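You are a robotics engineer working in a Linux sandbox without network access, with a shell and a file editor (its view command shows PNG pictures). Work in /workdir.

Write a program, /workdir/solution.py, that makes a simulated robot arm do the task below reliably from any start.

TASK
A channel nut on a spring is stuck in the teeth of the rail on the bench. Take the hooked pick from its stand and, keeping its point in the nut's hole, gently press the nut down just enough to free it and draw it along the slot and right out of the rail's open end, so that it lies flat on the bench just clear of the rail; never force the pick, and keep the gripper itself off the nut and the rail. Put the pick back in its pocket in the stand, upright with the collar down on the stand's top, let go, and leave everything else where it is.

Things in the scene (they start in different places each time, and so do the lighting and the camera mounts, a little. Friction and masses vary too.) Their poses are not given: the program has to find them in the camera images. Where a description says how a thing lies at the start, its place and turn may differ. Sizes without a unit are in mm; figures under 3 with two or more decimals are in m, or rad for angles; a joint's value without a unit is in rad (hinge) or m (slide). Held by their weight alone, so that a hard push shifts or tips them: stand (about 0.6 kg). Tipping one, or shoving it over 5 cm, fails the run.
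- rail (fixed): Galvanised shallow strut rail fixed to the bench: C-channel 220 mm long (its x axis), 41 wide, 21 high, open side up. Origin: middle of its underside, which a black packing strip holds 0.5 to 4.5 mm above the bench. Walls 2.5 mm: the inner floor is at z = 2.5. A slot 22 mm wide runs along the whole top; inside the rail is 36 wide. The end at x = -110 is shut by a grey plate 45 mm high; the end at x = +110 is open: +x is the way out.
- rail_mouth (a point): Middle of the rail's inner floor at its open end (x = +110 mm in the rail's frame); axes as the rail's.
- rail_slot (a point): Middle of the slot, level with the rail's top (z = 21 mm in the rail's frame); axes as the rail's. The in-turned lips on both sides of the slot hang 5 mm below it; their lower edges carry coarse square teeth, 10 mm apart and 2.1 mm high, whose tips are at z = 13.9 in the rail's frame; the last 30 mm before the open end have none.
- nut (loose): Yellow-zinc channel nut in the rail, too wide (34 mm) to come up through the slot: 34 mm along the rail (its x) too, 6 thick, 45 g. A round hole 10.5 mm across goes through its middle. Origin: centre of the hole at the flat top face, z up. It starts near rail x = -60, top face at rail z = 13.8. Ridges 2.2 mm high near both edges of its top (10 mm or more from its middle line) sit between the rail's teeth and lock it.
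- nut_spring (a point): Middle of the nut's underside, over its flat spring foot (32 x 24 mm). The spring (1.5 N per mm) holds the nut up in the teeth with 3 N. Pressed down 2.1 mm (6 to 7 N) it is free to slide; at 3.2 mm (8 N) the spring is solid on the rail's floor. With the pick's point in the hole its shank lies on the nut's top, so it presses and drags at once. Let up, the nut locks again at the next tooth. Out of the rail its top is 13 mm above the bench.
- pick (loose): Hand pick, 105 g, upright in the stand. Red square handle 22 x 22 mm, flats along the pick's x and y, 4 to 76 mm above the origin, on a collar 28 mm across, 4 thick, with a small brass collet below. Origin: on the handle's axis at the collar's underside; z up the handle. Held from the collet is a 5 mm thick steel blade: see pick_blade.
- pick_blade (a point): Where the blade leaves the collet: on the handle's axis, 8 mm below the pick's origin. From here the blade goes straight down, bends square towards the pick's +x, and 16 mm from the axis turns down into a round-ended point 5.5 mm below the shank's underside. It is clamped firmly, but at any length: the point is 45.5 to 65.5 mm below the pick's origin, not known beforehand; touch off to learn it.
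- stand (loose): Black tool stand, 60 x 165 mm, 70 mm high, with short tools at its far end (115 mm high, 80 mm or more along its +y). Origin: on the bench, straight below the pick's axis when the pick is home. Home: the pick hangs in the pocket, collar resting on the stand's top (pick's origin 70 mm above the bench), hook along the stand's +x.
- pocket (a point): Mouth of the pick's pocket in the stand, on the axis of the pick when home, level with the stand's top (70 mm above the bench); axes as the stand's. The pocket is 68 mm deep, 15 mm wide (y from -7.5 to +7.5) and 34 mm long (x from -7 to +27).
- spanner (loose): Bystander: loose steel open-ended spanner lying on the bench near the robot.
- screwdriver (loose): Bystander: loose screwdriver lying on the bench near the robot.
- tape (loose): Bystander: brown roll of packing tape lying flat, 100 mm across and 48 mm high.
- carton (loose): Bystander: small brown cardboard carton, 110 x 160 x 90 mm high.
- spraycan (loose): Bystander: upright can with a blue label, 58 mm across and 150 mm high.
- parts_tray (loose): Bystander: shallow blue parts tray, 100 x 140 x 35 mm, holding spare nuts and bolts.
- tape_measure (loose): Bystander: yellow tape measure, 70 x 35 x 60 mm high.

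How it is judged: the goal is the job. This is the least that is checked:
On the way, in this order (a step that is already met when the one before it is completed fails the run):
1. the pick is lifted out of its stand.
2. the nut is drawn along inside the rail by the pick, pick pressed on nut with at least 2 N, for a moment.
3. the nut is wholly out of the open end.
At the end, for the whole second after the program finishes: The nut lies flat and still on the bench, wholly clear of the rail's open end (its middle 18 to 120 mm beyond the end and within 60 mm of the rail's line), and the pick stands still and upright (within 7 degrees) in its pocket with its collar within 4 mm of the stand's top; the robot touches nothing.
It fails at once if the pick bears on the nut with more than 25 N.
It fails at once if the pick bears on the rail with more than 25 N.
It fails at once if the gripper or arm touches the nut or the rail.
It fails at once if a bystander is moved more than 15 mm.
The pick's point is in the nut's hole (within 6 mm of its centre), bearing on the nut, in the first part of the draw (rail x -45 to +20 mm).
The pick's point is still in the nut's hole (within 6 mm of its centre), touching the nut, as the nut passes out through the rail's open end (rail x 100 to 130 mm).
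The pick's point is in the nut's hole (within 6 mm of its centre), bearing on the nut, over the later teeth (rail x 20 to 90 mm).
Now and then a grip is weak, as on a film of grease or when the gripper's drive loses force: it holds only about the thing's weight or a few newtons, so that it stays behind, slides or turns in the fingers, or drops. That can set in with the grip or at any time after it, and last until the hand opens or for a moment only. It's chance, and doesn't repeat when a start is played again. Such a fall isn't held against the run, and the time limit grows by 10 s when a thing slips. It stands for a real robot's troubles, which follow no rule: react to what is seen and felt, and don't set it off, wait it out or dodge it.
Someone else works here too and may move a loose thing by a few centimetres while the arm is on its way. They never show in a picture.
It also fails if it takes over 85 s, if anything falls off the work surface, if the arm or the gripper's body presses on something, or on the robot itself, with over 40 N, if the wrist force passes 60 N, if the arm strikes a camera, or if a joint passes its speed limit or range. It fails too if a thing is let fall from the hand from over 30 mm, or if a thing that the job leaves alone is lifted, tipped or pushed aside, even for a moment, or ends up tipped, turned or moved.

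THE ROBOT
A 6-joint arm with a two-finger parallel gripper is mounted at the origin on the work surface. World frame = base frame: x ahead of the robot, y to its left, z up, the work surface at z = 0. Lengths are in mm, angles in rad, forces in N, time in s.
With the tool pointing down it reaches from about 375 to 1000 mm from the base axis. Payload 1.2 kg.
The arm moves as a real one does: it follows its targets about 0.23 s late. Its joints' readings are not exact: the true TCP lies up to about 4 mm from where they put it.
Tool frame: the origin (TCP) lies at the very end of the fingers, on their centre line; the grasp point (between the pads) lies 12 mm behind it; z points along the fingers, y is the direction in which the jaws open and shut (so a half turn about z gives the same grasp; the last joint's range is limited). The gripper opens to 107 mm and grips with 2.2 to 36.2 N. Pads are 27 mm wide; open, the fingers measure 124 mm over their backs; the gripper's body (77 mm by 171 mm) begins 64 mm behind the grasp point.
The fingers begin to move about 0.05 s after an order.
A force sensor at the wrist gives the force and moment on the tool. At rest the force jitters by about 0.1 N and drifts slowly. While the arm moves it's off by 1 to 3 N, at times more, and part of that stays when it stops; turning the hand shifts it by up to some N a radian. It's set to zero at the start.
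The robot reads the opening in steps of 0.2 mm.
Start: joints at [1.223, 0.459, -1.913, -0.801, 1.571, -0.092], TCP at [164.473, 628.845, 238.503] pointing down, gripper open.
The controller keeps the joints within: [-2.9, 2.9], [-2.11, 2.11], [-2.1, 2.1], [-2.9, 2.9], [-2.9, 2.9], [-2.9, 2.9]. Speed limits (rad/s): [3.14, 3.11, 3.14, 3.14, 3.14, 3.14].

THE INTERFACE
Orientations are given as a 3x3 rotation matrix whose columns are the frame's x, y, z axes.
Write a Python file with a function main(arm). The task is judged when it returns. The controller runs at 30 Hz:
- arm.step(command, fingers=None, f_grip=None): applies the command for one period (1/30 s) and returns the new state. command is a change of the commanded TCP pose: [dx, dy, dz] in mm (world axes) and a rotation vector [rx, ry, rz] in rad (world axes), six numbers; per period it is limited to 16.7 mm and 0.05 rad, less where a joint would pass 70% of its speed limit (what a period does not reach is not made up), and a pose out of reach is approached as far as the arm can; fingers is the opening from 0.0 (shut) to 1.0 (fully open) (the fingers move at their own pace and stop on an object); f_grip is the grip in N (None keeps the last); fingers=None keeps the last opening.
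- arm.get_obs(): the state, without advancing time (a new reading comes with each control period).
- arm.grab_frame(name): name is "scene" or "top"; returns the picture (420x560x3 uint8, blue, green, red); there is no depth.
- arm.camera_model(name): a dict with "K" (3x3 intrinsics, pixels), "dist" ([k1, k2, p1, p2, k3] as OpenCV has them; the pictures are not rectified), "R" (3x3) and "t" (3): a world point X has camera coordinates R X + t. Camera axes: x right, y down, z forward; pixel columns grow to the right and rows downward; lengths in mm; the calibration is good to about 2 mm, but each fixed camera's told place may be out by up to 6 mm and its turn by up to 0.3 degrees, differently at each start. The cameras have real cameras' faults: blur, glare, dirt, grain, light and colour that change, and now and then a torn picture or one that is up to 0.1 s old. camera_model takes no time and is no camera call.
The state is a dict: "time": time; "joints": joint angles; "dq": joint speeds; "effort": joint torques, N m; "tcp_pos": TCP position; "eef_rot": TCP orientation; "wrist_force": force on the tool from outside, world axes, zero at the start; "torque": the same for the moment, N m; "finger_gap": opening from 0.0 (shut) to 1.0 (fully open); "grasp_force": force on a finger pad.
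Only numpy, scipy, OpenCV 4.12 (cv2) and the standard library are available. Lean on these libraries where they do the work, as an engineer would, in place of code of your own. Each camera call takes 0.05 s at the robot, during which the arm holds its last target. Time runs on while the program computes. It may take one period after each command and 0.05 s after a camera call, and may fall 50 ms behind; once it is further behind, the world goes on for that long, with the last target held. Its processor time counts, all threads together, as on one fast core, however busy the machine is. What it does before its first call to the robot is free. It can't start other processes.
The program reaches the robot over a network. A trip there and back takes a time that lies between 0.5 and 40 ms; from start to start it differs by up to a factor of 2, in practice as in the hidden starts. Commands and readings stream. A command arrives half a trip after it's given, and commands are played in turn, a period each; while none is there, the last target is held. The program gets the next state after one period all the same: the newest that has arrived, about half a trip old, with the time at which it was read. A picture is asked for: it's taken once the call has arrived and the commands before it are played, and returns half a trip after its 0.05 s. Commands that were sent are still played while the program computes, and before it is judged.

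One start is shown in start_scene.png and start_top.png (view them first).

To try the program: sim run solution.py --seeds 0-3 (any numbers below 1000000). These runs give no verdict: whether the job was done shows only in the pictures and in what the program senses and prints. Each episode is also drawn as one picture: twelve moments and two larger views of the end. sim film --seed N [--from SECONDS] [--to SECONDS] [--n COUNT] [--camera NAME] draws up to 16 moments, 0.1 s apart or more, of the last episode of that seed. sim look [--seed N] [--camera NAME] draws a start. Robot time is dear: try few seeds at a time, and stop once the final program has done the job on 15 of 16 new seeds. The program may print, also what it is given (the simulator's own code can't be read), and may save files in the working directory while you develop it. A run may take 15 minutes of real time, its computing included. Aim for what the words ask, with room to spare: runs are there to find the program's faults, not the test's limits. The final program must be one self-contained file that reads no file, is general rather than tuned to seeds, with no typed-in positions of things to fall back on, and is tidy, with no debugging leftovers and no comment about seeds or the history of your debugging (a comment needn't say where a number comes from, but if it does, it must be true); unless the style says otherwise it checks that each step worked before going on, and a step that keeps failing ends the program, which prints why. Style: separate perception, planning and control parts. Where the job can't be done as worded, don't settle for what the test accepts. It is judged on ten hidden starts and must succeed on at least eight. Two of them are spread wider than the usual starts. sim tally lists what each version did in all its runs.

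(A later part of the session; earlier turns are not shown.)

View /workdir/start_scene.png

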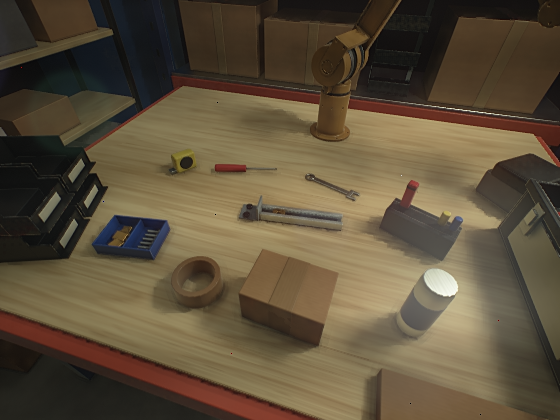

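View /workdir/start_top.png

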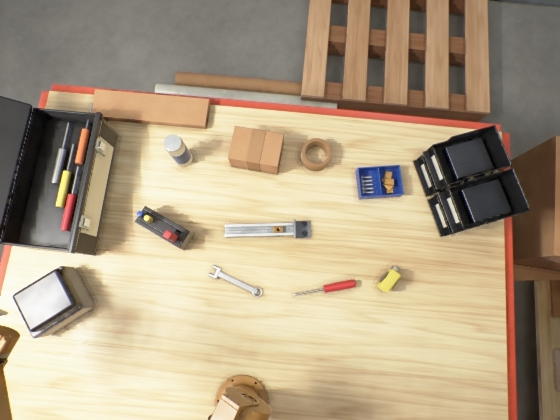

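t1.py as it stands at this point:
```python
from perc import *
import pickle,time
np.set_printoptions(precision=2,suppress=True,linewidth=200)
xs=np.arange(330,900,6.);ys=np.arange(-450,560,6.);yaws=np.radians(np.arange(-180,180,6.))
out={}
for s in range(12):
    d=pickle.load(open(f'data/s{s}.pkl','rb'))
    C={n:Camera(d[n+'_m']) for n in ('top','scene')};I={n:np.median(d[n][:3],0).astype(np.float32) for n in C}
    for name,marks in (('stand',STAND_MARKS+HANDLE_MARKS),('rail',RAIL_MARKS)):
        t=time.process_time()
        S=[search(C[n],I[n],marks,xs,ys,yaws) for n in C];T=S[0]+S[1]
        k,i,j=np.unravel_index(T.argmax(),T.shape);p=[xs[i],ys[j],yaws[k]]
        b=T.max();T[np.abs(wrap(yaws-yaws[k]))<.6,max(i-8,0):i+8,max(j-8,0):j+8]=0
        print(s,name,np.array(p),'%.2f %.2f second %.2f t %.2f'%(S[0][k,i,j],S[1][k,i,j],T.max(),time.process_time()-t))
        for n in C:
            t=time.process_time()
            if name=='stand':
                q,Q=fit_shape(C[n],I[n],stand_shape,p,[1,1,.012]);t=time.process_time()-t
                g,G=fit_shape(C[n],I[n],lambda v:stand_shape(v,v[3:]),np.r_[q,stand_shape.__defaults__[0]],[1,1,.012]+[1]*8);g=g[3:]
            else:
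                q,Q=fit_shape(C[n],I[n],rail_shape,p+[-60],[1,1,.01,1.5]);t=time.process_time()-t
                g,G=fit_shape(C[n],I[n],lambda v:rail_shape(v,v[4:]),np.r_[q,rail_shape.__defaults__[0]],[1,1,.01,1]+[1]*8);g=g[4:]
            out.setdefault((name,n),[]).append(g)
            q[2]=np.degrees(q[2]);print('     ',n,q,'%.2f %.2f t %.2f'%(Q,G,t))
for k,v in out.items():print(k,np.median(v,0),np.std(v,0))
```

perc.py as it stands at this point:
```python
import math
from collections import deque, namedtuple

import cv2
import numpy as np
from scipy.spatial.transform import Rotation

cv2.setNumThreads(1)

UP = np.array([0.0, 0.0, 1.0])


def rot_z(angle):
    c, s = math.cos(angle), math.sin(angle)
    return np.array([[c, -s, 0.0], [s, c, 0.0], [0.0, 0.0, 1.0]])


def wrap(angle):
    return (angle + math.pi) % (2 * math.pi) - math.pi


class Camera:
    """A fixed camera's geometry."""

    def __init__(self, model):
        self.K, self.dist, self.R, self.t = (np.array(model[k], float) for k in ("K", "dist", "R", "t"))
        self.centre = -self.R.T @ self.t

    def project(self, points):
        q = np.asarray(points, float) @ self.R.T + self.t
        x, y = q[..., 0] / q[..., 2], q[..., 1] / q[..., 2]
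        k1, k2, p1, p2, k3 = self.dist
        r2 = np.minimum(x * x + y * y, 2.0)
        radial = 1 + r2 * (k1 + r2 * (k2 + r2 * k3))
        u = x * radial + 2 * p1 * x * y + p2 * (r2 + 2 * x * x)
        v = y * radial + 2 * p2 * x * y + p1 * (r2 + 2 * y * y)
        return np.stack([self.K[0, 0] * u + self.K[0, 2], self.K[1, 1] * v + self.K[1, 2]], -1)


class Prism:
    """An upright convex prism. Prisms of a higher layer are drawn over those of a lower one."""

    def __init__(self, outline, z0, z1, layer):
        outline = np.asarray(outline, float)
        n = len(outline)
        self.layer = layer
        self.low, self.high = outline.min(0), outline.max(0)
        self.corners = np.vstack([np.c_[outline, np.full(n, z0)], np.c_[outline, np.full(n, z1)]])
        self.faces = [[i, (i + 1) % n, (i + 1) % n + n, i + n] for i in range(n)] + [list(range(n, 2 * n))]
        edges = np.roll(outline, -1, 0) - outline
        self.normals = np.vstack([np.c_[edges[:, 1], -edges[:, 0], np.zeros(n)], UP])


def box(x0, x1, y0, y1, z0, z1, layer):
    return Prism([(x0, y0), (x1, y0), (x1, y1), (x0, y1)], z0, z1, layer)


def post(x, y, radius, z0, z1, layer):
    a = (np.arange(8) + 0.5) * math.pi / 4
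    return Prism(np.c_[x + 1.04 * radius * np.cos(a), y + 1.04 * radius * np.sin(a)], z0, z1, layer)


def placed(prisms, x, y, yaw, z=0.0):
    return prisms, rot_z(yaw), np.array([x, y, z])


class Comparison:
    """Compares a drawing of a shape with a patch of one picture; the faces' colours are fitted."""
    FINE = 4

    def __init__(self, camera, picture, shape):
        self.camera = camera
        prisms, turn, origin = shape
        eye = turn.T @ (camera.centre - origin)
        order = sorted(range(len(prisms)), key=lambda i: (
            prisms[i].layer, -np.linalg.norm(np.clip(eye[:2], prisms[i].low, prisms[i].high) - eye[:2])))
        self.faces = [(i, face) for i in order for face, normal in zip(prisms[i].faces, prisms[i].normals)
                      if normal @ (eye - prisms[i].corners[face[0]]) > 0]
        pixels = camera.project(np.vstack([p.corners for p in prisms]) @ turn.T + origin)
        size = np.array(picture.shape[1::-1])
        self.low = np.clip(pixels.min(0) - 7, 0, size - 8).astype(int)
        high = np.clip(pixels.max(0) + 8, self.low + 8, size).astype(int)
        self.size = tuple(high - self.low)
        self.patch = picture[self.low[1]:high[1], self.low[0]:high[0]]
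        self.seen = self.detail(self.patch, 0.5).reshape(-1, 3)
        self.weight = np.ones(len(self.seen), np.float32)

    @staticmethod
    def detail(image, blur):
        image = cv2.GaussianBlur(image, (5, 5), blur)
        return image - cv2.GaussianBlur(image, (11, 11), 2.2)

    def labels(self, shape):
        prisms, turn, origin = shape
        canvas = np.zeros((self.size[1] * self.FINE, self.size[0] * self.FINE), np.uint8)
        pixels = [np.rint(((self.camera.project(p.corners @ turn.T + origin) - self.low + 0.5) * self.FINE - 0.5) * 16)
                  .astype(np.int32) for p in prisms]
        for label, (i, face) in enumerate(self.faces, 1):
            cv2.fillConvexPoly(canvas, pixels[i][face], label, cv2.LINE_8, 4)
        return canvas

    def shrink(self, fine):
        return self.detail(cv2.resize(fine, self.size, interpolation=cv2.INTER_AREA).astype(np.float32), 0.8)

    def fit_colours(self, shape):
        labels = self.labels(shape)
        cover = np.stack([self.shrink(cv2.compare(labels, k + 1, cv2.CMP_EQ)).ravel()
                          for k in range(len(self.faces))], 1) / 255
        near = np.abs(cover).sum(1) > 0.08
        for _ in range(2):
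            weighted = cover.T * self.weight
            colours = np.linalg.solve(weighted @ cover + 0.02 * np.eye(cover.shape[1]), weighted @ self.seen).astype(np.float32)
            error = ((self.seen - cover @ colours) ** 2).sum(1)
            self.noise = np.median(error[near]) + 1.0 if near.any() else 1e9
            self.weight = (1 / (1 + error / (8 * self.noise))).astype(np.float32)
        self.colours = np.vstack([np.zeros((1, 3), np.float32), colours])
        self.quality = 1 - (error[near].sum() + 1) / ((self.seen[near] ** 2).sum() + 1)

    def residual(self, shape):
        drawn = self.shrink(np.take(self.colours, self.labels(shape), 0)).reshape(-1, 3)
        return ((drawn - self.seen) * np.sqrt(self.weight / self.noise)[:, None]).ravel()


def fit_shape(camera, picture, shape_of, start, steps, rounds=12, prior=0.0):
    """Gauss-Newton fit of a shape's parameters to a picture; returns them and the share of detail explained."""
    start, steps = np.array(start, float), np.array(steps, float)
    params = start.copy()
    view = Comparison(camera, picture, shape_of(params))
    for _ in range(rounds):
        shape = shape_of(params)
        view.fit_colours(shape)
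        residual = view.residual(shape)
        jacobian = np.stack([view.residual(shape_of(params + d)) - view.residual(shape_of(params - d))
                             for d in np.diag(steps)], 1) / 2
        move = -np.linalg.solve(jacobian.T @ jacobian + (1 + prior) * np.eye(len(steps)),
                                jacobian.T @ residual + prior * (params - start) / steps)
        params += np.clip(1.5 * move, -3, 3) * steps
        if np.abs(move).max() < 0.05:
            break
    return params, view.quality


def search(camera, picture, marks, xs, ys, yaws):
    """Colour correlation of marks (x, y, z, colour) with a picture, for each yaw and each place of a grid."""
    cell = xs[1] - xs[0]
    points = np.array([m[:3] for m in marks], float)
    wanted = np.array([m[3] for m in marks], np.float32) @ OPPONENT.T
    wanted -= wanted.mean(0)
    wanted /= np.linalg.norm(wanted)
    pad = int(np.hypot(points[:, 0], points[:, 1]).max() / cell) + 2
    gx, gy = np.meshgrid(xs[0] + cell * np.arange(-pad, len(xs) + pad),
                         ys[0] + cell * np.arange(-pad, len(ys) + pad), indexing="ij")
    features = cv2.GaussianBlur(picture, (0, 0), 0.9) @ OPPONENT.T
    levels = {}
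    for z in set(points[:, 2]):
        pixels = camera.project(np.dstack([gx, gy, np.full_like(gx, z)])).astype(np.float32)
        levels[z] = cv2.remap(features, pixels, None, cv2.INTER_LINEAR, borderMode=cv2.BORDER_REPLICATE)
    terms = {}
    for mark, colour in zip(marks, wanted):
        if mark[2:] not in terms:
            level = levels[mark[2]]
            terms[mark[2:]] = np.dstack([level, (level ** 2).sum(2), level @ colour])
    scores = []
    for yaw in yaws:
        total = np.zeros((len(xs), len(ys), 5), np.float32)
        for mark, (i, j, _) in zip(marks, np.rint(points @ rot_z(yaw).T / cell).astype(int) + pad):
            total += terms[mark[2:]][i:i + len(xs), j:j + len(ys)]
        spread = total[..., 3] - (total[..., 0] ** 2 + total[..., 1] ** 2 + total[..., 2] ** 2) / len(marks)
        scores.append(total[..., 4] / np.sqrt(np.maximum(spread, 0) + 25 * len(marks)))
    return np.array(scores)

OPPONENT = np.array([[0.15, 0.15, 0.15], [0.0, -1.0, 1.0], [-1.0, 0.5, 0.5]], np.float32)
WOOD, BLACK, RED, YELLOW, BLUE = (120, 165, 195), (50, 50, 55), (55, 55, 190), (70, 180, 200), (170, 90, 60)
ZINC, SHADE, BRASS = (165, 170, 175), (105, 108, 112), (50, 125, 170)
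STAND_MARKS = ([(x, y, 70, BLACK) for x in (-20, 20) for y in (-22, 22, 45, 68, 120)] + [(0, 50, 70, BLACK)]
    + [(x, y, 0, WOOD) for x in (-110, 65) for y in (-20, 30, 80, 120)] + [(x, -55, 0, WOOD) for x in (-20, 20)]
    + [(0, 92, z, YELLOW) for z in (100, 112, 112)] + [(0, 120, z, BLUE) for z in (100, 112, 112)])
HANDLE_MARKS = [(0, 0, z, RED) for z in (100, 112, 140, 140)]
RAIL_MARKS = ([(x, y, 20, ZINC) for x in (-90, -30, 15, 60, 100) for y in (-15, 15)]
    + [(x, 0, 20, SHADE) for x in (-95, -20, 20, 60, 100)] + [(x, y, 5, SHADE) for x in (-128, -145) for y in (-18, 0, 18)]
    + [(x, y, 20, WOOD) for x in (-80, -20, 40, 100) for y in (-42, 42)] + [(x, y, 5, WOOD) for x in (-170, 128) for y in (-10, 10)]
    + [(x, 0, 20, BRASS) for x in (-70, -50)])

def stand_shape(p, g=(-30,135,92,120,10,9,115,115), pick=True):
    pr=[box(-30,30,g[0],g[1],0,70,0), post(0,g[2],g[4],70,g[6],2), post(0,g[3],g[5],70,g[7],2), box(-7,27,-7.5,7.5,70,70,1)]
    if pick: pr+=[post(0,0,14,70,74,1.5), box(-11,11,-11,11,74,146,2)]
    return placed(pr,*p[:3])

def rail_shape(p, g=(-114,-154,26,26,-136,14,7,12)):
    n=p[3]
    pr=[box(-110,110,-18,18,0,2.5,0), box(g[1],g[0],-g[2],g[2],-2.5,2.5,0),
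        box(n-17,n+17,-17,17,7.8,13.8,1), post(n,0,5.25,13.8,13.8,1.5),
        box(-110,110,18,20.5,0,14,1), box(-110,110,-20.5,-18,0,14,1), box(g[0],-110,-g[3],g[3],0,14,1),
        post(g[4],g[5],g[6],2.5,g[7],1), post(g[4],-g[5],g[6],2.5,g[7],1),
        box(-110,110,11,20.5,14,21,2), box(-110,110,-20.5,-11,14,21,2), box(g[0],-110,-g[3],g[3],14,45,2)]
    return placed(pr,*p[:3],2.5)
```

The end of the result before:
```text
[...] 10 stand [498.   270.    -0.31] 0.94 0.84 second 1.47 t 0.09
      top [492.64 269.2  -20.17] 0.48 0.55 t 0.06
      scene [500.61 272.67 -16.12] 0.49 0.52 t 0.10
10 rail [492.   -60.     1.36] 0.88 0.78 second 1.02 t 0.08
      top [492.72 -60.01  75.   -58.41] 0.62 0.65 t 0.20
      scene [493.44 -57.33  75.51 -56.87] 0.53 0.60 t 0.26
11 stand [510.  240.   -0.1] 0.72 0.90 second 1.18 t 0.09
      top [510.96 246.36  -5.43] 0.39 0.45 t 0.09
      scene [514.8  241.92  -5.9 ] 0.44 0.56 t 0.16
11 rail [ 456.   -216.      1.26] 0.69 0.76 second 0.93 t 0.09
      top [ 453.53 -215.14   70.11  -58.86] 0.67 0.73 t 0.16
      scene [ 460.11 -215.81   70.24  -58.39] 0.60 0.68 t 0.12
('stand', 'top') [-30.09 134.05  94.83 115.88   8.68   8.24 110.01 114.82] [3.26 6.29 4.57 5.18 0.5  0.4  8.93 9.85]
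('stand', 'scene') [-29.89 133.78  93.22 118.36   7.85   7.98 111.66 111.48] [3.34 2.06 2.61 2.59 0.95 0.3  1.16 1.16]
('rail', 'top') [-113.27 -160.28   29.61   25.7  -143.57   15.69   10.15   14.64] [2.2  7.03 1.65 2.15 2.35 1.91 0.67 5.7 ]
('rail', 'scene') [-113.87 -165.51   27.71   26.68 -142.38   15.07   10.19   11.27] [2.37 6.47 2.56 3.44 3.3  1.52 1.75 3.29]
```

```bash
cd /workdir; sed -i 's/g=(-30,135,92,120,10,9,115,115)/g=(-30,135,93,119,8.3,8,112,112)/; s/g=(-114,-154,26,26,-136,14,7,12)/g=(-114,-166,28,28,-143,15,10,12)/' perc.py
cat >> t1.py <<'E'
E
python3 - <<'E'
s=open('/workdir/t1.py').read()
s=s.replace("            out.setdefault","""            sh=(stand_shape if name=='stand' else rail_shape)(q);v=Comparison(C[n],I[n],sh);L=v.labels(sh)
            im=cv2.resize(v.patch,None,fx=4,fy=4,interpolation=cv2.INTER_CUBIC).clip(0,255).astype(np.uint8);im[(L!=np.roll(L,1,0))|(L!=np.roll(L,1,1))]=(0,255,0)
            c=np.zeros((380,480,3),np.uint8);c[:im.shape[0],:im.shape[1]]=im[:380,:480];tiles.append(c)
            out.setdefault""").replace("out={}","out={};tiles=[]")
s+="cv2.imwrite('z.png',np.vstack([np.hstack(tiles[i*4:i*4+4]) for i in (0,1,3,8,9)]))\n"
open('/workdir/t1.py','w').write(s)
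E
OMP_NUM_THREADS=1 python3 t1.py | tail -4
```

View /workdir/z.png

```text
('stand', 'top') [-30.2  134.13  95.51 118.46   8.67   8.17 107.78 112.27] [3.97 4.08 3.19 4.32 0.48 0.42 7.46 8.72]
('stand', 'scene') [-29.17 134.11  93.11 119.28   7.82   8.01 111.26 111.2 ] [1.91 1.62 2.36 2.11 0.23 0.27 0.91 0.98]
('rail', 'top') [-113.27 -167.16   29.75   27.19 -143.82   16.13    9.66   14.54] [4.54 2.67 1.39 2.28 2.94 2.1  0.51 9.53]
('rail', 'scene') [-114.05 -165.37   28.64   26.8  -142.81   15.25   10.21   11.22] [1.42 1.53 2.11 0.98 2.35 1.14 1.36 2.87]
```

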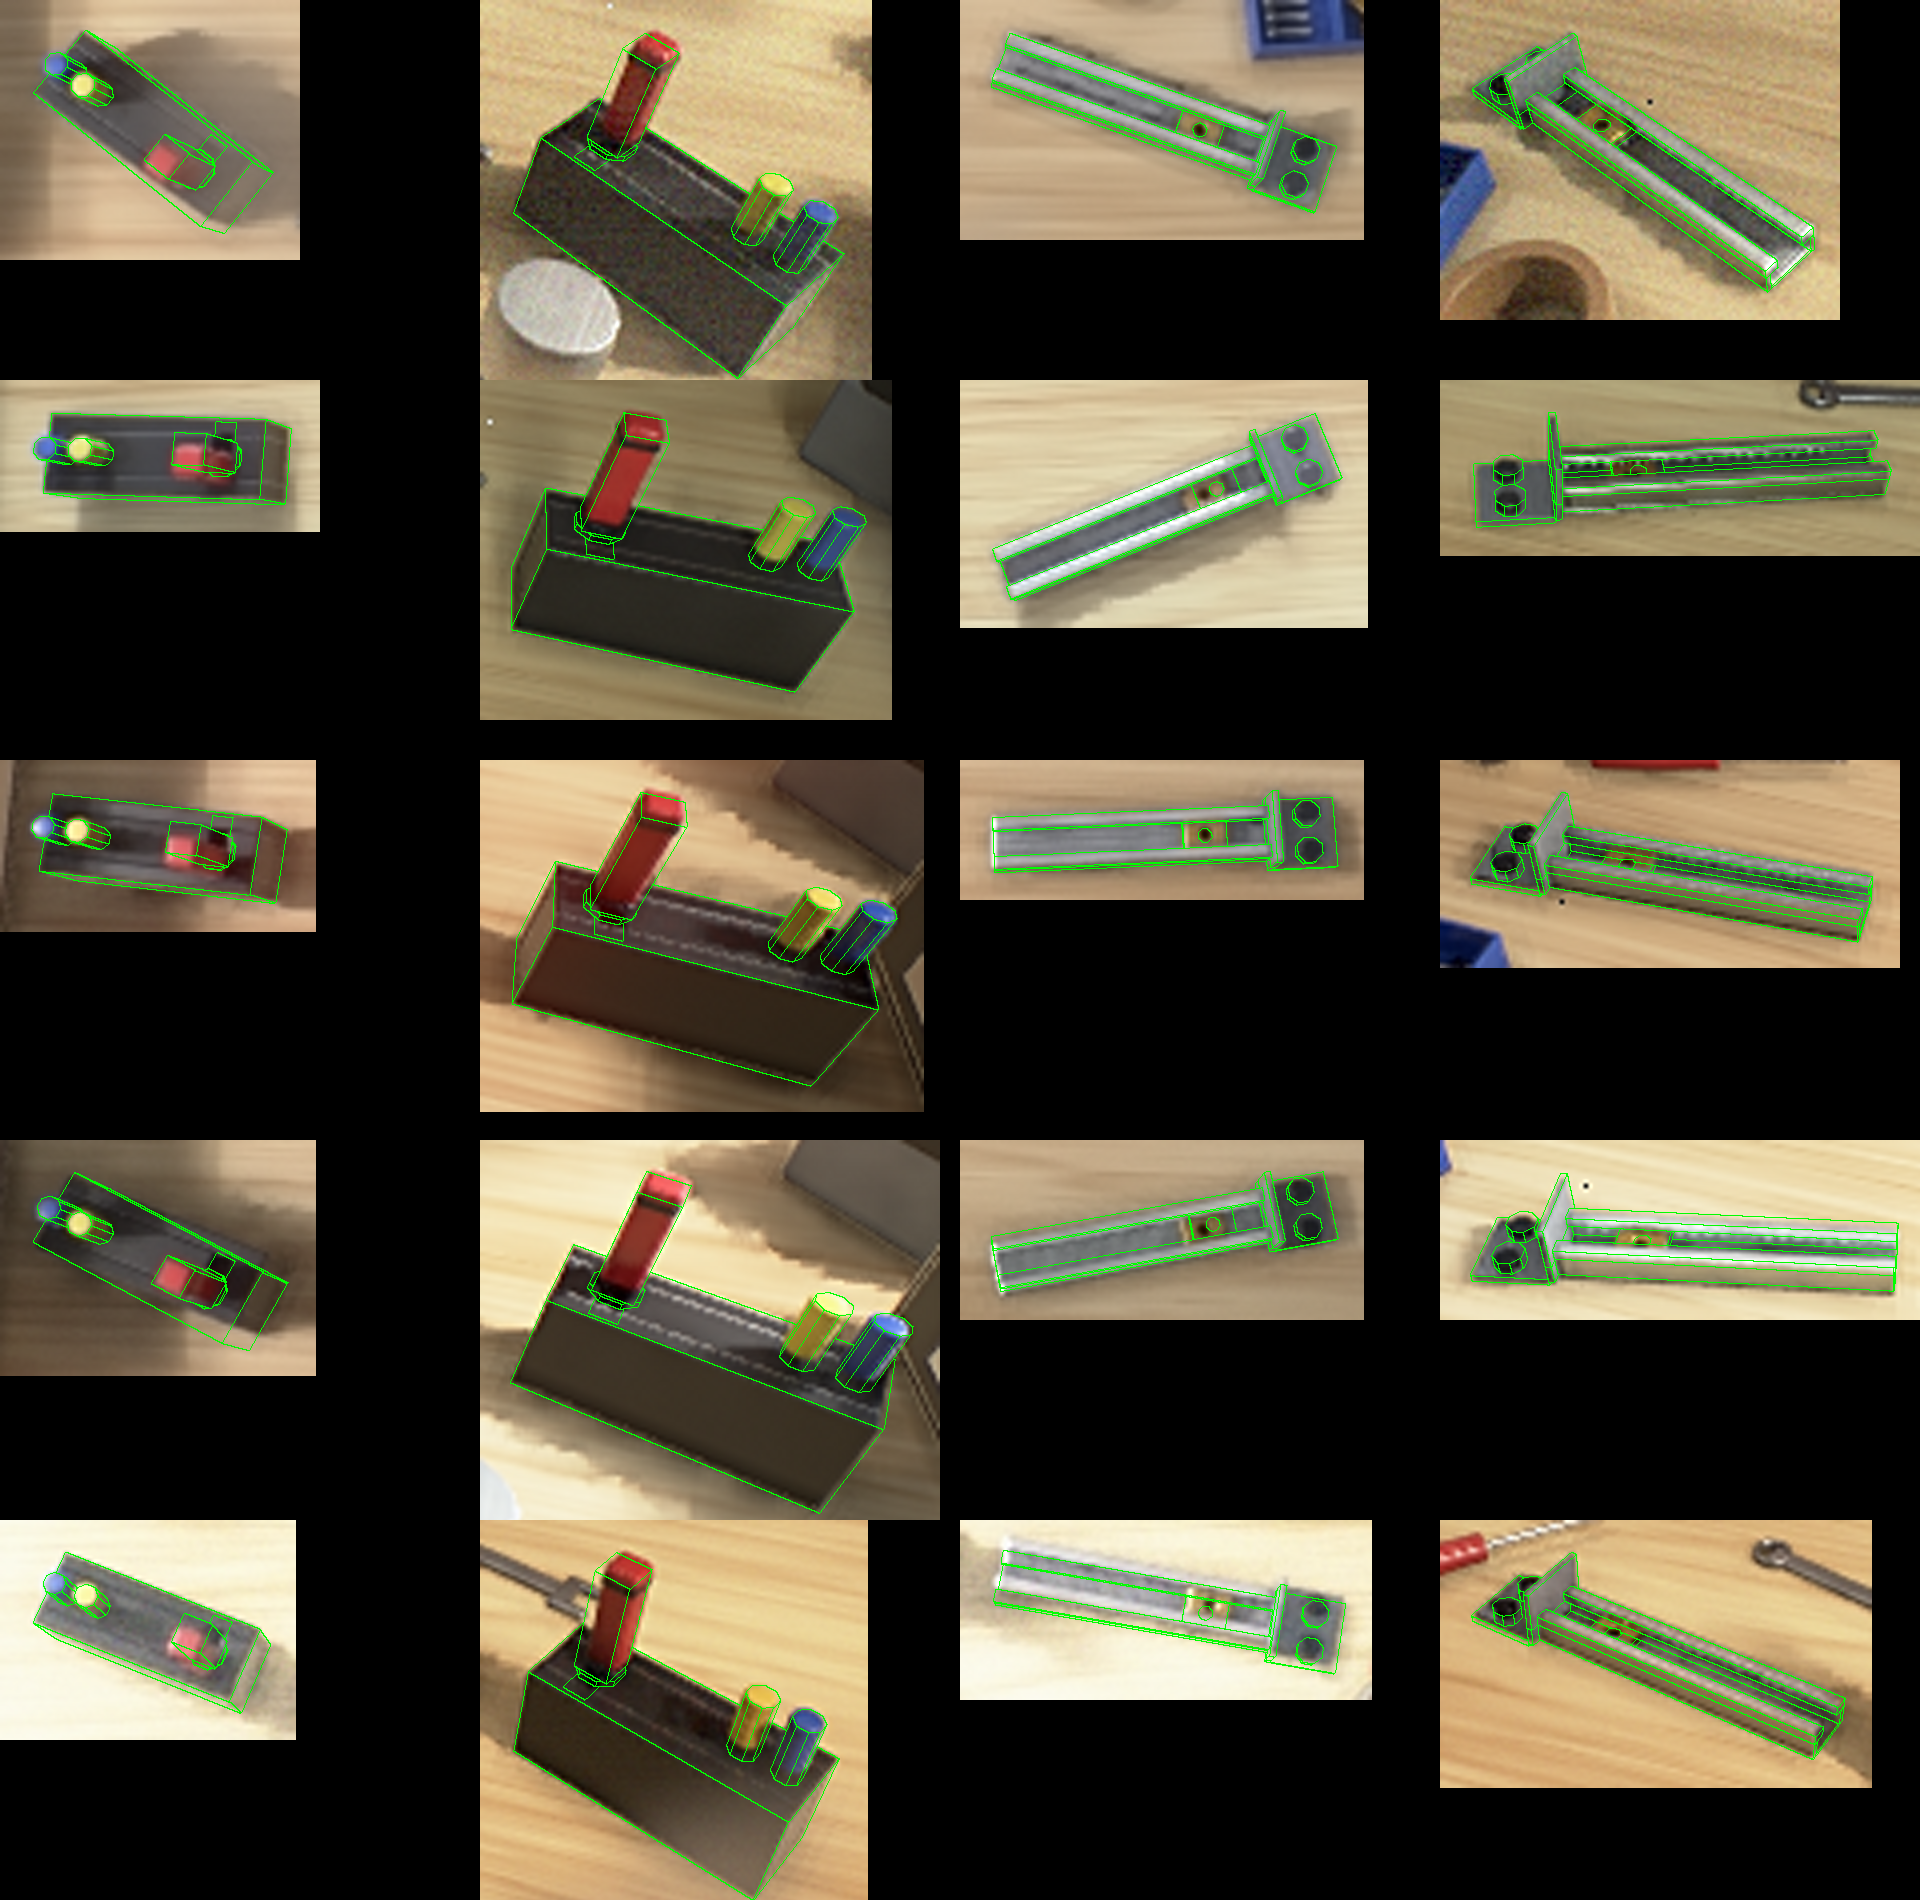

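```bash
cd /workdir; python3 - <<'E'
s=open('perc.py').read()
i=s.index('def stand_shape')
s=s[:i]+'''
def stand_shape(p, g=(5,-30,93,119,8,112,5,62,68,10.5,76), pick=True):
    pr=[box(g[0]-30,g[0]+30,g[1],g[1]+165,0,70,0), post(g[6],g[2],g[4],76,g[5],2), post(g[6],g[3],g[4],76,g[5],2), box(-7,27,-7.5,7.5,70,70,1)]
    h=g[9]
    if pick: pr+=[post(0,0,14,70,74,1.5), box(-h,h,-h,h,74,70+g[7],2),box(-h,h,-h,h,70+g[7],70+g[8],3),box(-h,h,-h,h,70+g[8],70+g[10],4)]
    return placed(pr,*p[:3])
'''+s[s.index('def rail_shape'):]
s=s.replace("(0, 92, z, YELLOW)","(5, 93, z, YELLOW)").replace("(0, 120, z, BLUE)","(5, 119, z, BLUE)").replace("for x in (-20, 20) for y in (-22","for x in (-15, 25) for y in (-22")
# variable projection
s=s.replace("        self.colours = np.vstack","        self.basis = np.linalg.qr(np.vstack([cover * np.sqrt(self.weight)[:, None], 0.3 * np.eye(cover.shape[1], dtype=np.float32)]))[0][:len(cover)]\n        self.colours = np.vstack")
s=s.replace("        move = -np","        flat = jacobian.reshape(len(view.basis), -1)\n        jacobian = (flat - view.basis @ (view.basis.T @ flat)).reshape(jacobian.shape)\n        move = -np").replace("1.5 * move, -3, 3","1.3 * move, -2, 2")
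s+='''
def local(cam,im,marks,p,r=12,cell=1.5,da=5):
    xs=p[0]+np.arange(-r,r+.1,cell);ys=p[1]+np.arange(-r,r+.1,cell);yaws=p[2]+np.radians(np.arange(-da,da+.1,1))
    T=search(cam,im,marks,xs,ys,yaws);k,i,j=np.unravel_index(T.argmax(),T.shape);return [xs[i],ys[j],yaws[k]]
def nutx(cam,im,p):
    x=np.arange(-105,160,1.);X,Y=np.meshgrid(x,np.arange(-8,8.1,2))
    px=cam.project(np.dstack([X,Y,X*0+16.5])@rot_z(p[2]).T+[p[0],p[1],0]).astype(np.float32)
    s=cv2.remap(im,px,None,cv2.INTER_LINEAR).mean(0);y=(s[:,2]-s[:,0])/(s.sum(1)+30)
    y=np.convolve(y,np.ones(35),'same');return x[y[:190].argmax()]
'''
open('perc.py','w').write(s)
s=open('t1.py').read()
s=s.replace("stand_shape,p,[1,1,.012]","stand_shape,local(C[n],I[n],marks,p),[1,1,.012]").replace("[1,1,.012]+[1]*8","[1,1,.012]+[1]*11").replace("q,Q=fit_shape(C[n],I[n],rail_shape,p+[-60]","l=local(C[n],I[n],marks,p);q,Q=fit_shape(C[n],I[n],rail_shape,l+[nutx(C[n],I[n],l)]")
open('t1.py','w').write(s)
E
OMP_NUM_THREADS=1 python3 t1.py
```

```text
0 stand [474.   234.    -0.63] 0.81 0.86 second 1.44 t 0.09
      top [484.66 238.54 -34.67] 0.71 0.75 t 0.21
      scene [469.96 238.19 -34.19] 0.48 0.56 t 0.32
0 rail [ 648.   -192.      1.26] 0.87 0.69 second 0.97 t 0.09
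      top [ 648.13 -192.57   69.31  -57.69] 0.74 0.75 t 0.19
      scene [ 640.53 -196.24   69.43  -57.32] 0.70 0.71 t 0.39
1 stand [432.   312.    -0.21] 0.94 0.82 second 1.25 t 0.09
      top [440.67 312.87  -4.03] 0.78 0.82 t 0.07
      scene [449.32 302.57  -3.64] 0.68 0.77 t 0.31
1 rail [468.    42.     1.88] 0.78 0.72 second 1.04 t 0.09
      top [461.77  48.38 109.64 -59.79] 0.85 0.85 t 0.16
      scene [470.39  39.46 109.54 -57.75] 0.56 0.59 t 0.28
2 stand [450.   318.    -0.42] 0.89 0.83 second 1.46 t 0.09
      top [449.22 320.98 -28.18] 0.63 0.67 t 0.09
      scene [447.2  318.16 -25.41] 0.52 0.58 t 0.16
2 rail [ 588.   -102.      1.26] 0.83 0.72 second 1.00 t 0.08
      top [ 588.96 -102.95   72.65  -57.21] 0.71 0.73 t 0.28
      scene [585.05 -96.8   72.8  -58.55] 0.62 0.62 t 0.19
3 stand [486.  330.   -0.1] 0.90 0.88 second 1.36 t 0.09
      top [485.38 327.82  -7.16] 0.65 0.69 t 0.07
      scene [490.48 328.06  -4.99] 0.48 0.56 t 0.26
3 rail [ 552.   -156.      1.68] 0.82 0.79 second 1.01 t 0.08
      top [ 551.56 -159.93   93.78  -59.14] 0.70 0.71 t 0.11
      scene [ 554.36 -154.99   93.46  -58.37] 0.66 0.68 t 0.17
4 stand [516.   252.    -0.21] 0.93 0.89 second 1.36 t 0.09
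      top [516.   246.1   -9.44] 0.65 0.72 t 0.08
      scene [514.73 247.77  -7.34] 0.64 0.70 t 0.26
4 rail [ 576.   -102.      1.26] 0.85 0.75 second 0.98 t 0.08
      top [ 572.79 -101.08   71.96  -56.97] 0.72 0.72 t 0.29
      scene [ 572.05 -101.81   72.55  -56.88] 0.64 0.65 t 0.36
5 stand [570.   342.    -0.42] 0.92 0.95 second 1.34 t 0.08
      top [574.04 340.7  -22.06] 0.59 0.64 t 0.12
      scene [573.98 340.07 -20.81] 0.53 0.62 t 0.23
5 rail [642.   -24.     1.47] 0.81 0.79 second 0.93 t 0.08
      top [642.12 -22.59  80.59 -57.33] 0.78 0.78 t 0.09
      scene [640.17 -22.73  81.53 -59.55] 0.54 0.56 t 0.40
6 stand [522.   162.    -0.21] 0.95 0.91 second 1.40 t 0.08
      top [522.74 161.04  -8.43] 0.66 0.80 t 0.16
      scene [525.19 163.55  -8.3 ] 0.59 0.62 t 0.14
6 rail [492.   -42.     1.78] 0.82 0.73 second 1.03 t 0.08
      top [488.68 -46.03  98.87 -58.31] 0.83 0.83 t 0.12
      scene [495.51 -42.53  98.87 -59.11] 0.71 0.73 t 0.27
7 stand [510.   234.    -0.31] 0.91 0.89 second 1.43 t 0.09
      top [511.91 231.75 -19.84] 0.72 0.78 t 0.09
      scene [513.36 235.73 -19.18] 0.57 0.61 t 0.22
7 rail [648.   -84.     1.36] 0.87 0.82 second 1.05 t 0.08
      top [647.01 -85.28  78.67 -57.  ] 0.72 0.73 t 0.19
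      scene [646.01 -80.74  78.31 -58.72] 0.75 0.76 t 0.12
8 stand [486.   324.    -0.42] 0.90 0.79 second 1.49 t 0.09
      top [487.47 325.44 -22.83] 0.69 0.75 t 0.12
      scene [501.15 322.63 -19.46] 0.47 0.51 t 0.33
8 rail [ 588.   -144.      1.78] 0.86 0.82 second 0.96 t 0.08
      top [ 583.79 -143.49  102.63  -58.89] 0.73 0.75 t 0.10
      scene [ 592.41 -138.94  102.41  -57.73] 0.79 0.80 t 0.11
9 stand [546.   120.    -0.42] 0.94 0.85 second 1.22 t 0.09
      top [546.96 120.79 -24.43] 0.75 0.81 t 0.11
      scene [536.64 121.21 -24.44] 0.61 0.74 t 0.16
9 rail [504.   -66.     1.36] 0.71 0.82 second 0.97 t 0.08
      top [509.3  -67.08  76.13 -57.2 ] 0.74 0.75 t 0.09
      scene [504.75 -65.82  76.13 -59.41] 0.76 0.76 t 0.36
10 stand [492.   270.    -0.31] 0.94 0.88 second 1.49 t 0.09
      top [492.71 270.15 -17.63] 0.57 0.65 t 0.06
      scene [496.41 273.15 -15.1 ] 0.60 0.62 t 0.32
10 rail [492.   -60.     1.36] 0.88 0.78 second 1.02 t 0.08
      top [492.68 -60.28  75.   -58.05] 0.64 0.65 t 0.08
      scene [494.05 -55.57  75.57 -57.56] 0.59 0.60 t 0.10
11 stand [504.  240.   -0.1] 0.76 0.88 second 1.20 t 0.09
      top [505.14 248.31  -6.31] 0.43 0.47 t 0.11
      scene [510.36 243.38  -5.39] 0.62 0.68 t 0.30
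11 rail [ 456.   -216.      1.26] 0.69 0.76 second 0.93 t 0.08
      top [ 453.24 -215.81   70.08  -58.11] 0.73 0.74 t 0.32
      scene [ 460.3  -215.71   70.28  -58.76] 0.66 0.67 t 0.31
('stand', 'top') [  9.16 -31.33  93.64 118.75   8.51 109.43   9.25  57.18  67.05   9.6   76.25] [1.54 2.42 1.65 1.85 0.36 2.35 1.14 4.02 3.62 0.41 2.95]
('stand', 'scene') [ 10.14 -30.98  92.83 119.07   8.21 108.81   7.31  61.18  66.89   9.45  73.44] [5.23 0.85 1.37 1.22 0.23 0.74 5.33 4.33 3.63 0.41 3.56]
('rail', 'top') [-112.7  -166.35   29.79   25.32 -143.48   16.15    9.44   16.57] [2.88 2.65 1.11 1.49 1.86 1.15 0.57 4.23]
('rail', 'scene') [-114.09 -165.64   29.27   27.31 -142.7    15.47    9.87   11.5 ] [1.94 2.08 2.   0.95 2.39 0.85 1.42 3.24]
```

```bash
cd /workdir; sed -i 's/g=(5,-30,93,119,8,112,5,62,68,10.5,76)/g=(10,-30,94,120,8.3,110,10,61,67,9.8,75)/; s/(5, 93, z/(10, 94, z/; s/(5, 119, z/(10, 120, z/; s/for x in (-15, 25) for y in (-22/for x in (-10, 30) for y in (-22/; s/(-110, 65)/(-100, 70)/; s/g=(-114,-166,28,28,-143,15,10,12)/g=(-114,-166,29.5,27,-143,16,9.7,12)/; s/g\[4\],76,/g[4],72,/g' perc.py;OMP_NUM_THREADS=1 python3 t1.py | grep -A2 stand
```

View /workdir/z.png

```text
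0 stand [474.   240.    -0.63] 0.85 0.83 second 1.43 t 0.09
      top [480.96 240.94 -34.27] 0.74 0.76 t 0.13
      scene [465.78 239.95 -33.22] 0.53 0.57 t 0.21
--
1 stand [438.  306.   -0.1] 0.90 0.87 second 1.29 t 0.09
      top [436.17 313.22  -3.8 ] 0.80 0.82 t 0.05
      scene [445.4  302.98  -2.71] 0.66 0.78 t 0.29
--
2 stand [444.   324.    -0.52] 0.90 0.85 second 1.46 t 0.09
      top [448.53 320.74 -25.49] 0.65 0.66 t 0.12
      scene [442.94 319.4  -24.44] 0.53 0.58 t 0.32
--
3 stand [480.  330.   -0.1] 0.89 0.87 second 1.38 t 0.09
      top [484.52 327.53  -4.93] 0.68 0.69 t 0.08
      scene [486.31 328.76  -3.13] 0.48 0.56 t 0.32
--
4 stand [516.  246.   -0.1] 0.93 0.87 second 1.29 t 0.09
      top [514.13 246.04  -7.69] 0.69 0.72 t 0.08
      scene [510.71 248.59  -6.07] 0.65 0.71 t 0.15
--
5 stand [564.   342.    -0.42] 0.92 0.94 second 1.41 t 0.08
      top [570.38 342.18 -21.47] 0.63 0.63 t 0.11
      scene [569.25 341.43 -20.01] 0.51 0.63 t 0.24
--
6 stand [522.  162.   -0.1] 0.93 0.90 second 1.31 t 0.09
      top [517.67 162.02  -8.68] 0.76 0.80 t 0.09
      scene [520.79 163.64  -7.07] 0.58 0.62 t 0.14
--
7 stand [510.   234.    -0.31] 0.92 0.86 second 1.40 t 0.08
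      top [509.34 232.39 -18.64] 0.77 0.78 t 0.09
      scene [509.39 236.28 -17.62] 0.56 0.61 t 0.22
--
8 stand [492.   318.    -0.31] 0.85 0.85 second 1.44 t 0.08
      top [487.35 325.09 -20.03] 0.73 0.75 t 0.11
      scene [497.22 323.03 -17.62] 0.47 0.55 t 0.18
--
9 stand [540.   120.    -0.42] 0.93 0.89 second 1.27 t 0.09
      top [542.85 122.77 -24.24] 0.78 0.82 t 0.08
      scene [532.22 122.82 -24.01] 0.64 0.73 t 0.21
--
10 stand [492.   270.    -0.21] 0.93 0.89 second 1.43 t 0.09
      top [492.22 269.89 -15.11] 0.64 0.69 t 0.08
      scene [492.63 274.07 -13.63] 0.58 0.61 t 0.27
--
11 stand [498.  240.   -0.1] 0.77 0.88 second 1.21 t 0.08
      top [501.86 248.46  -5.49] 0.44 0.47 t 0.14
      scene [505.94 243.85  -3.96] 0.61 0.67 t 0.20
--
('stand', 'top') [  9.11 -31.46  95.13 120.26   8.54 105.12   9.52  58.73  65.77   9.62  75.9 ] [1.93 2.03 1.42 1.41 0.37 2.98 1.15 2.69 3.26 0.43 2.07]
('stand', 'scene') [ 12.62 -31.57  94.15 120.49   8.24 105.1    5.68  59.32  65.2    9.56  71.85] [2.74 1.16 1.9  1.7  0.22 1.   2.98 2.03 2.48 0.36 1.68]
('rail', 'top') [-112.36 -166.25   29.83   25.4  -143.18   16.14    9.32   16.98] [2.72 2.57 1.05 2.12 1.62 1.16 0.51 4.43]
('rail', 'scene') [-113.82 -165.16   29.63   27.59 -142.54   15.36   10.19   11.15] [2.17 2.11 1.72 1.28 2.69 0.81 1.27 3.31]
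```

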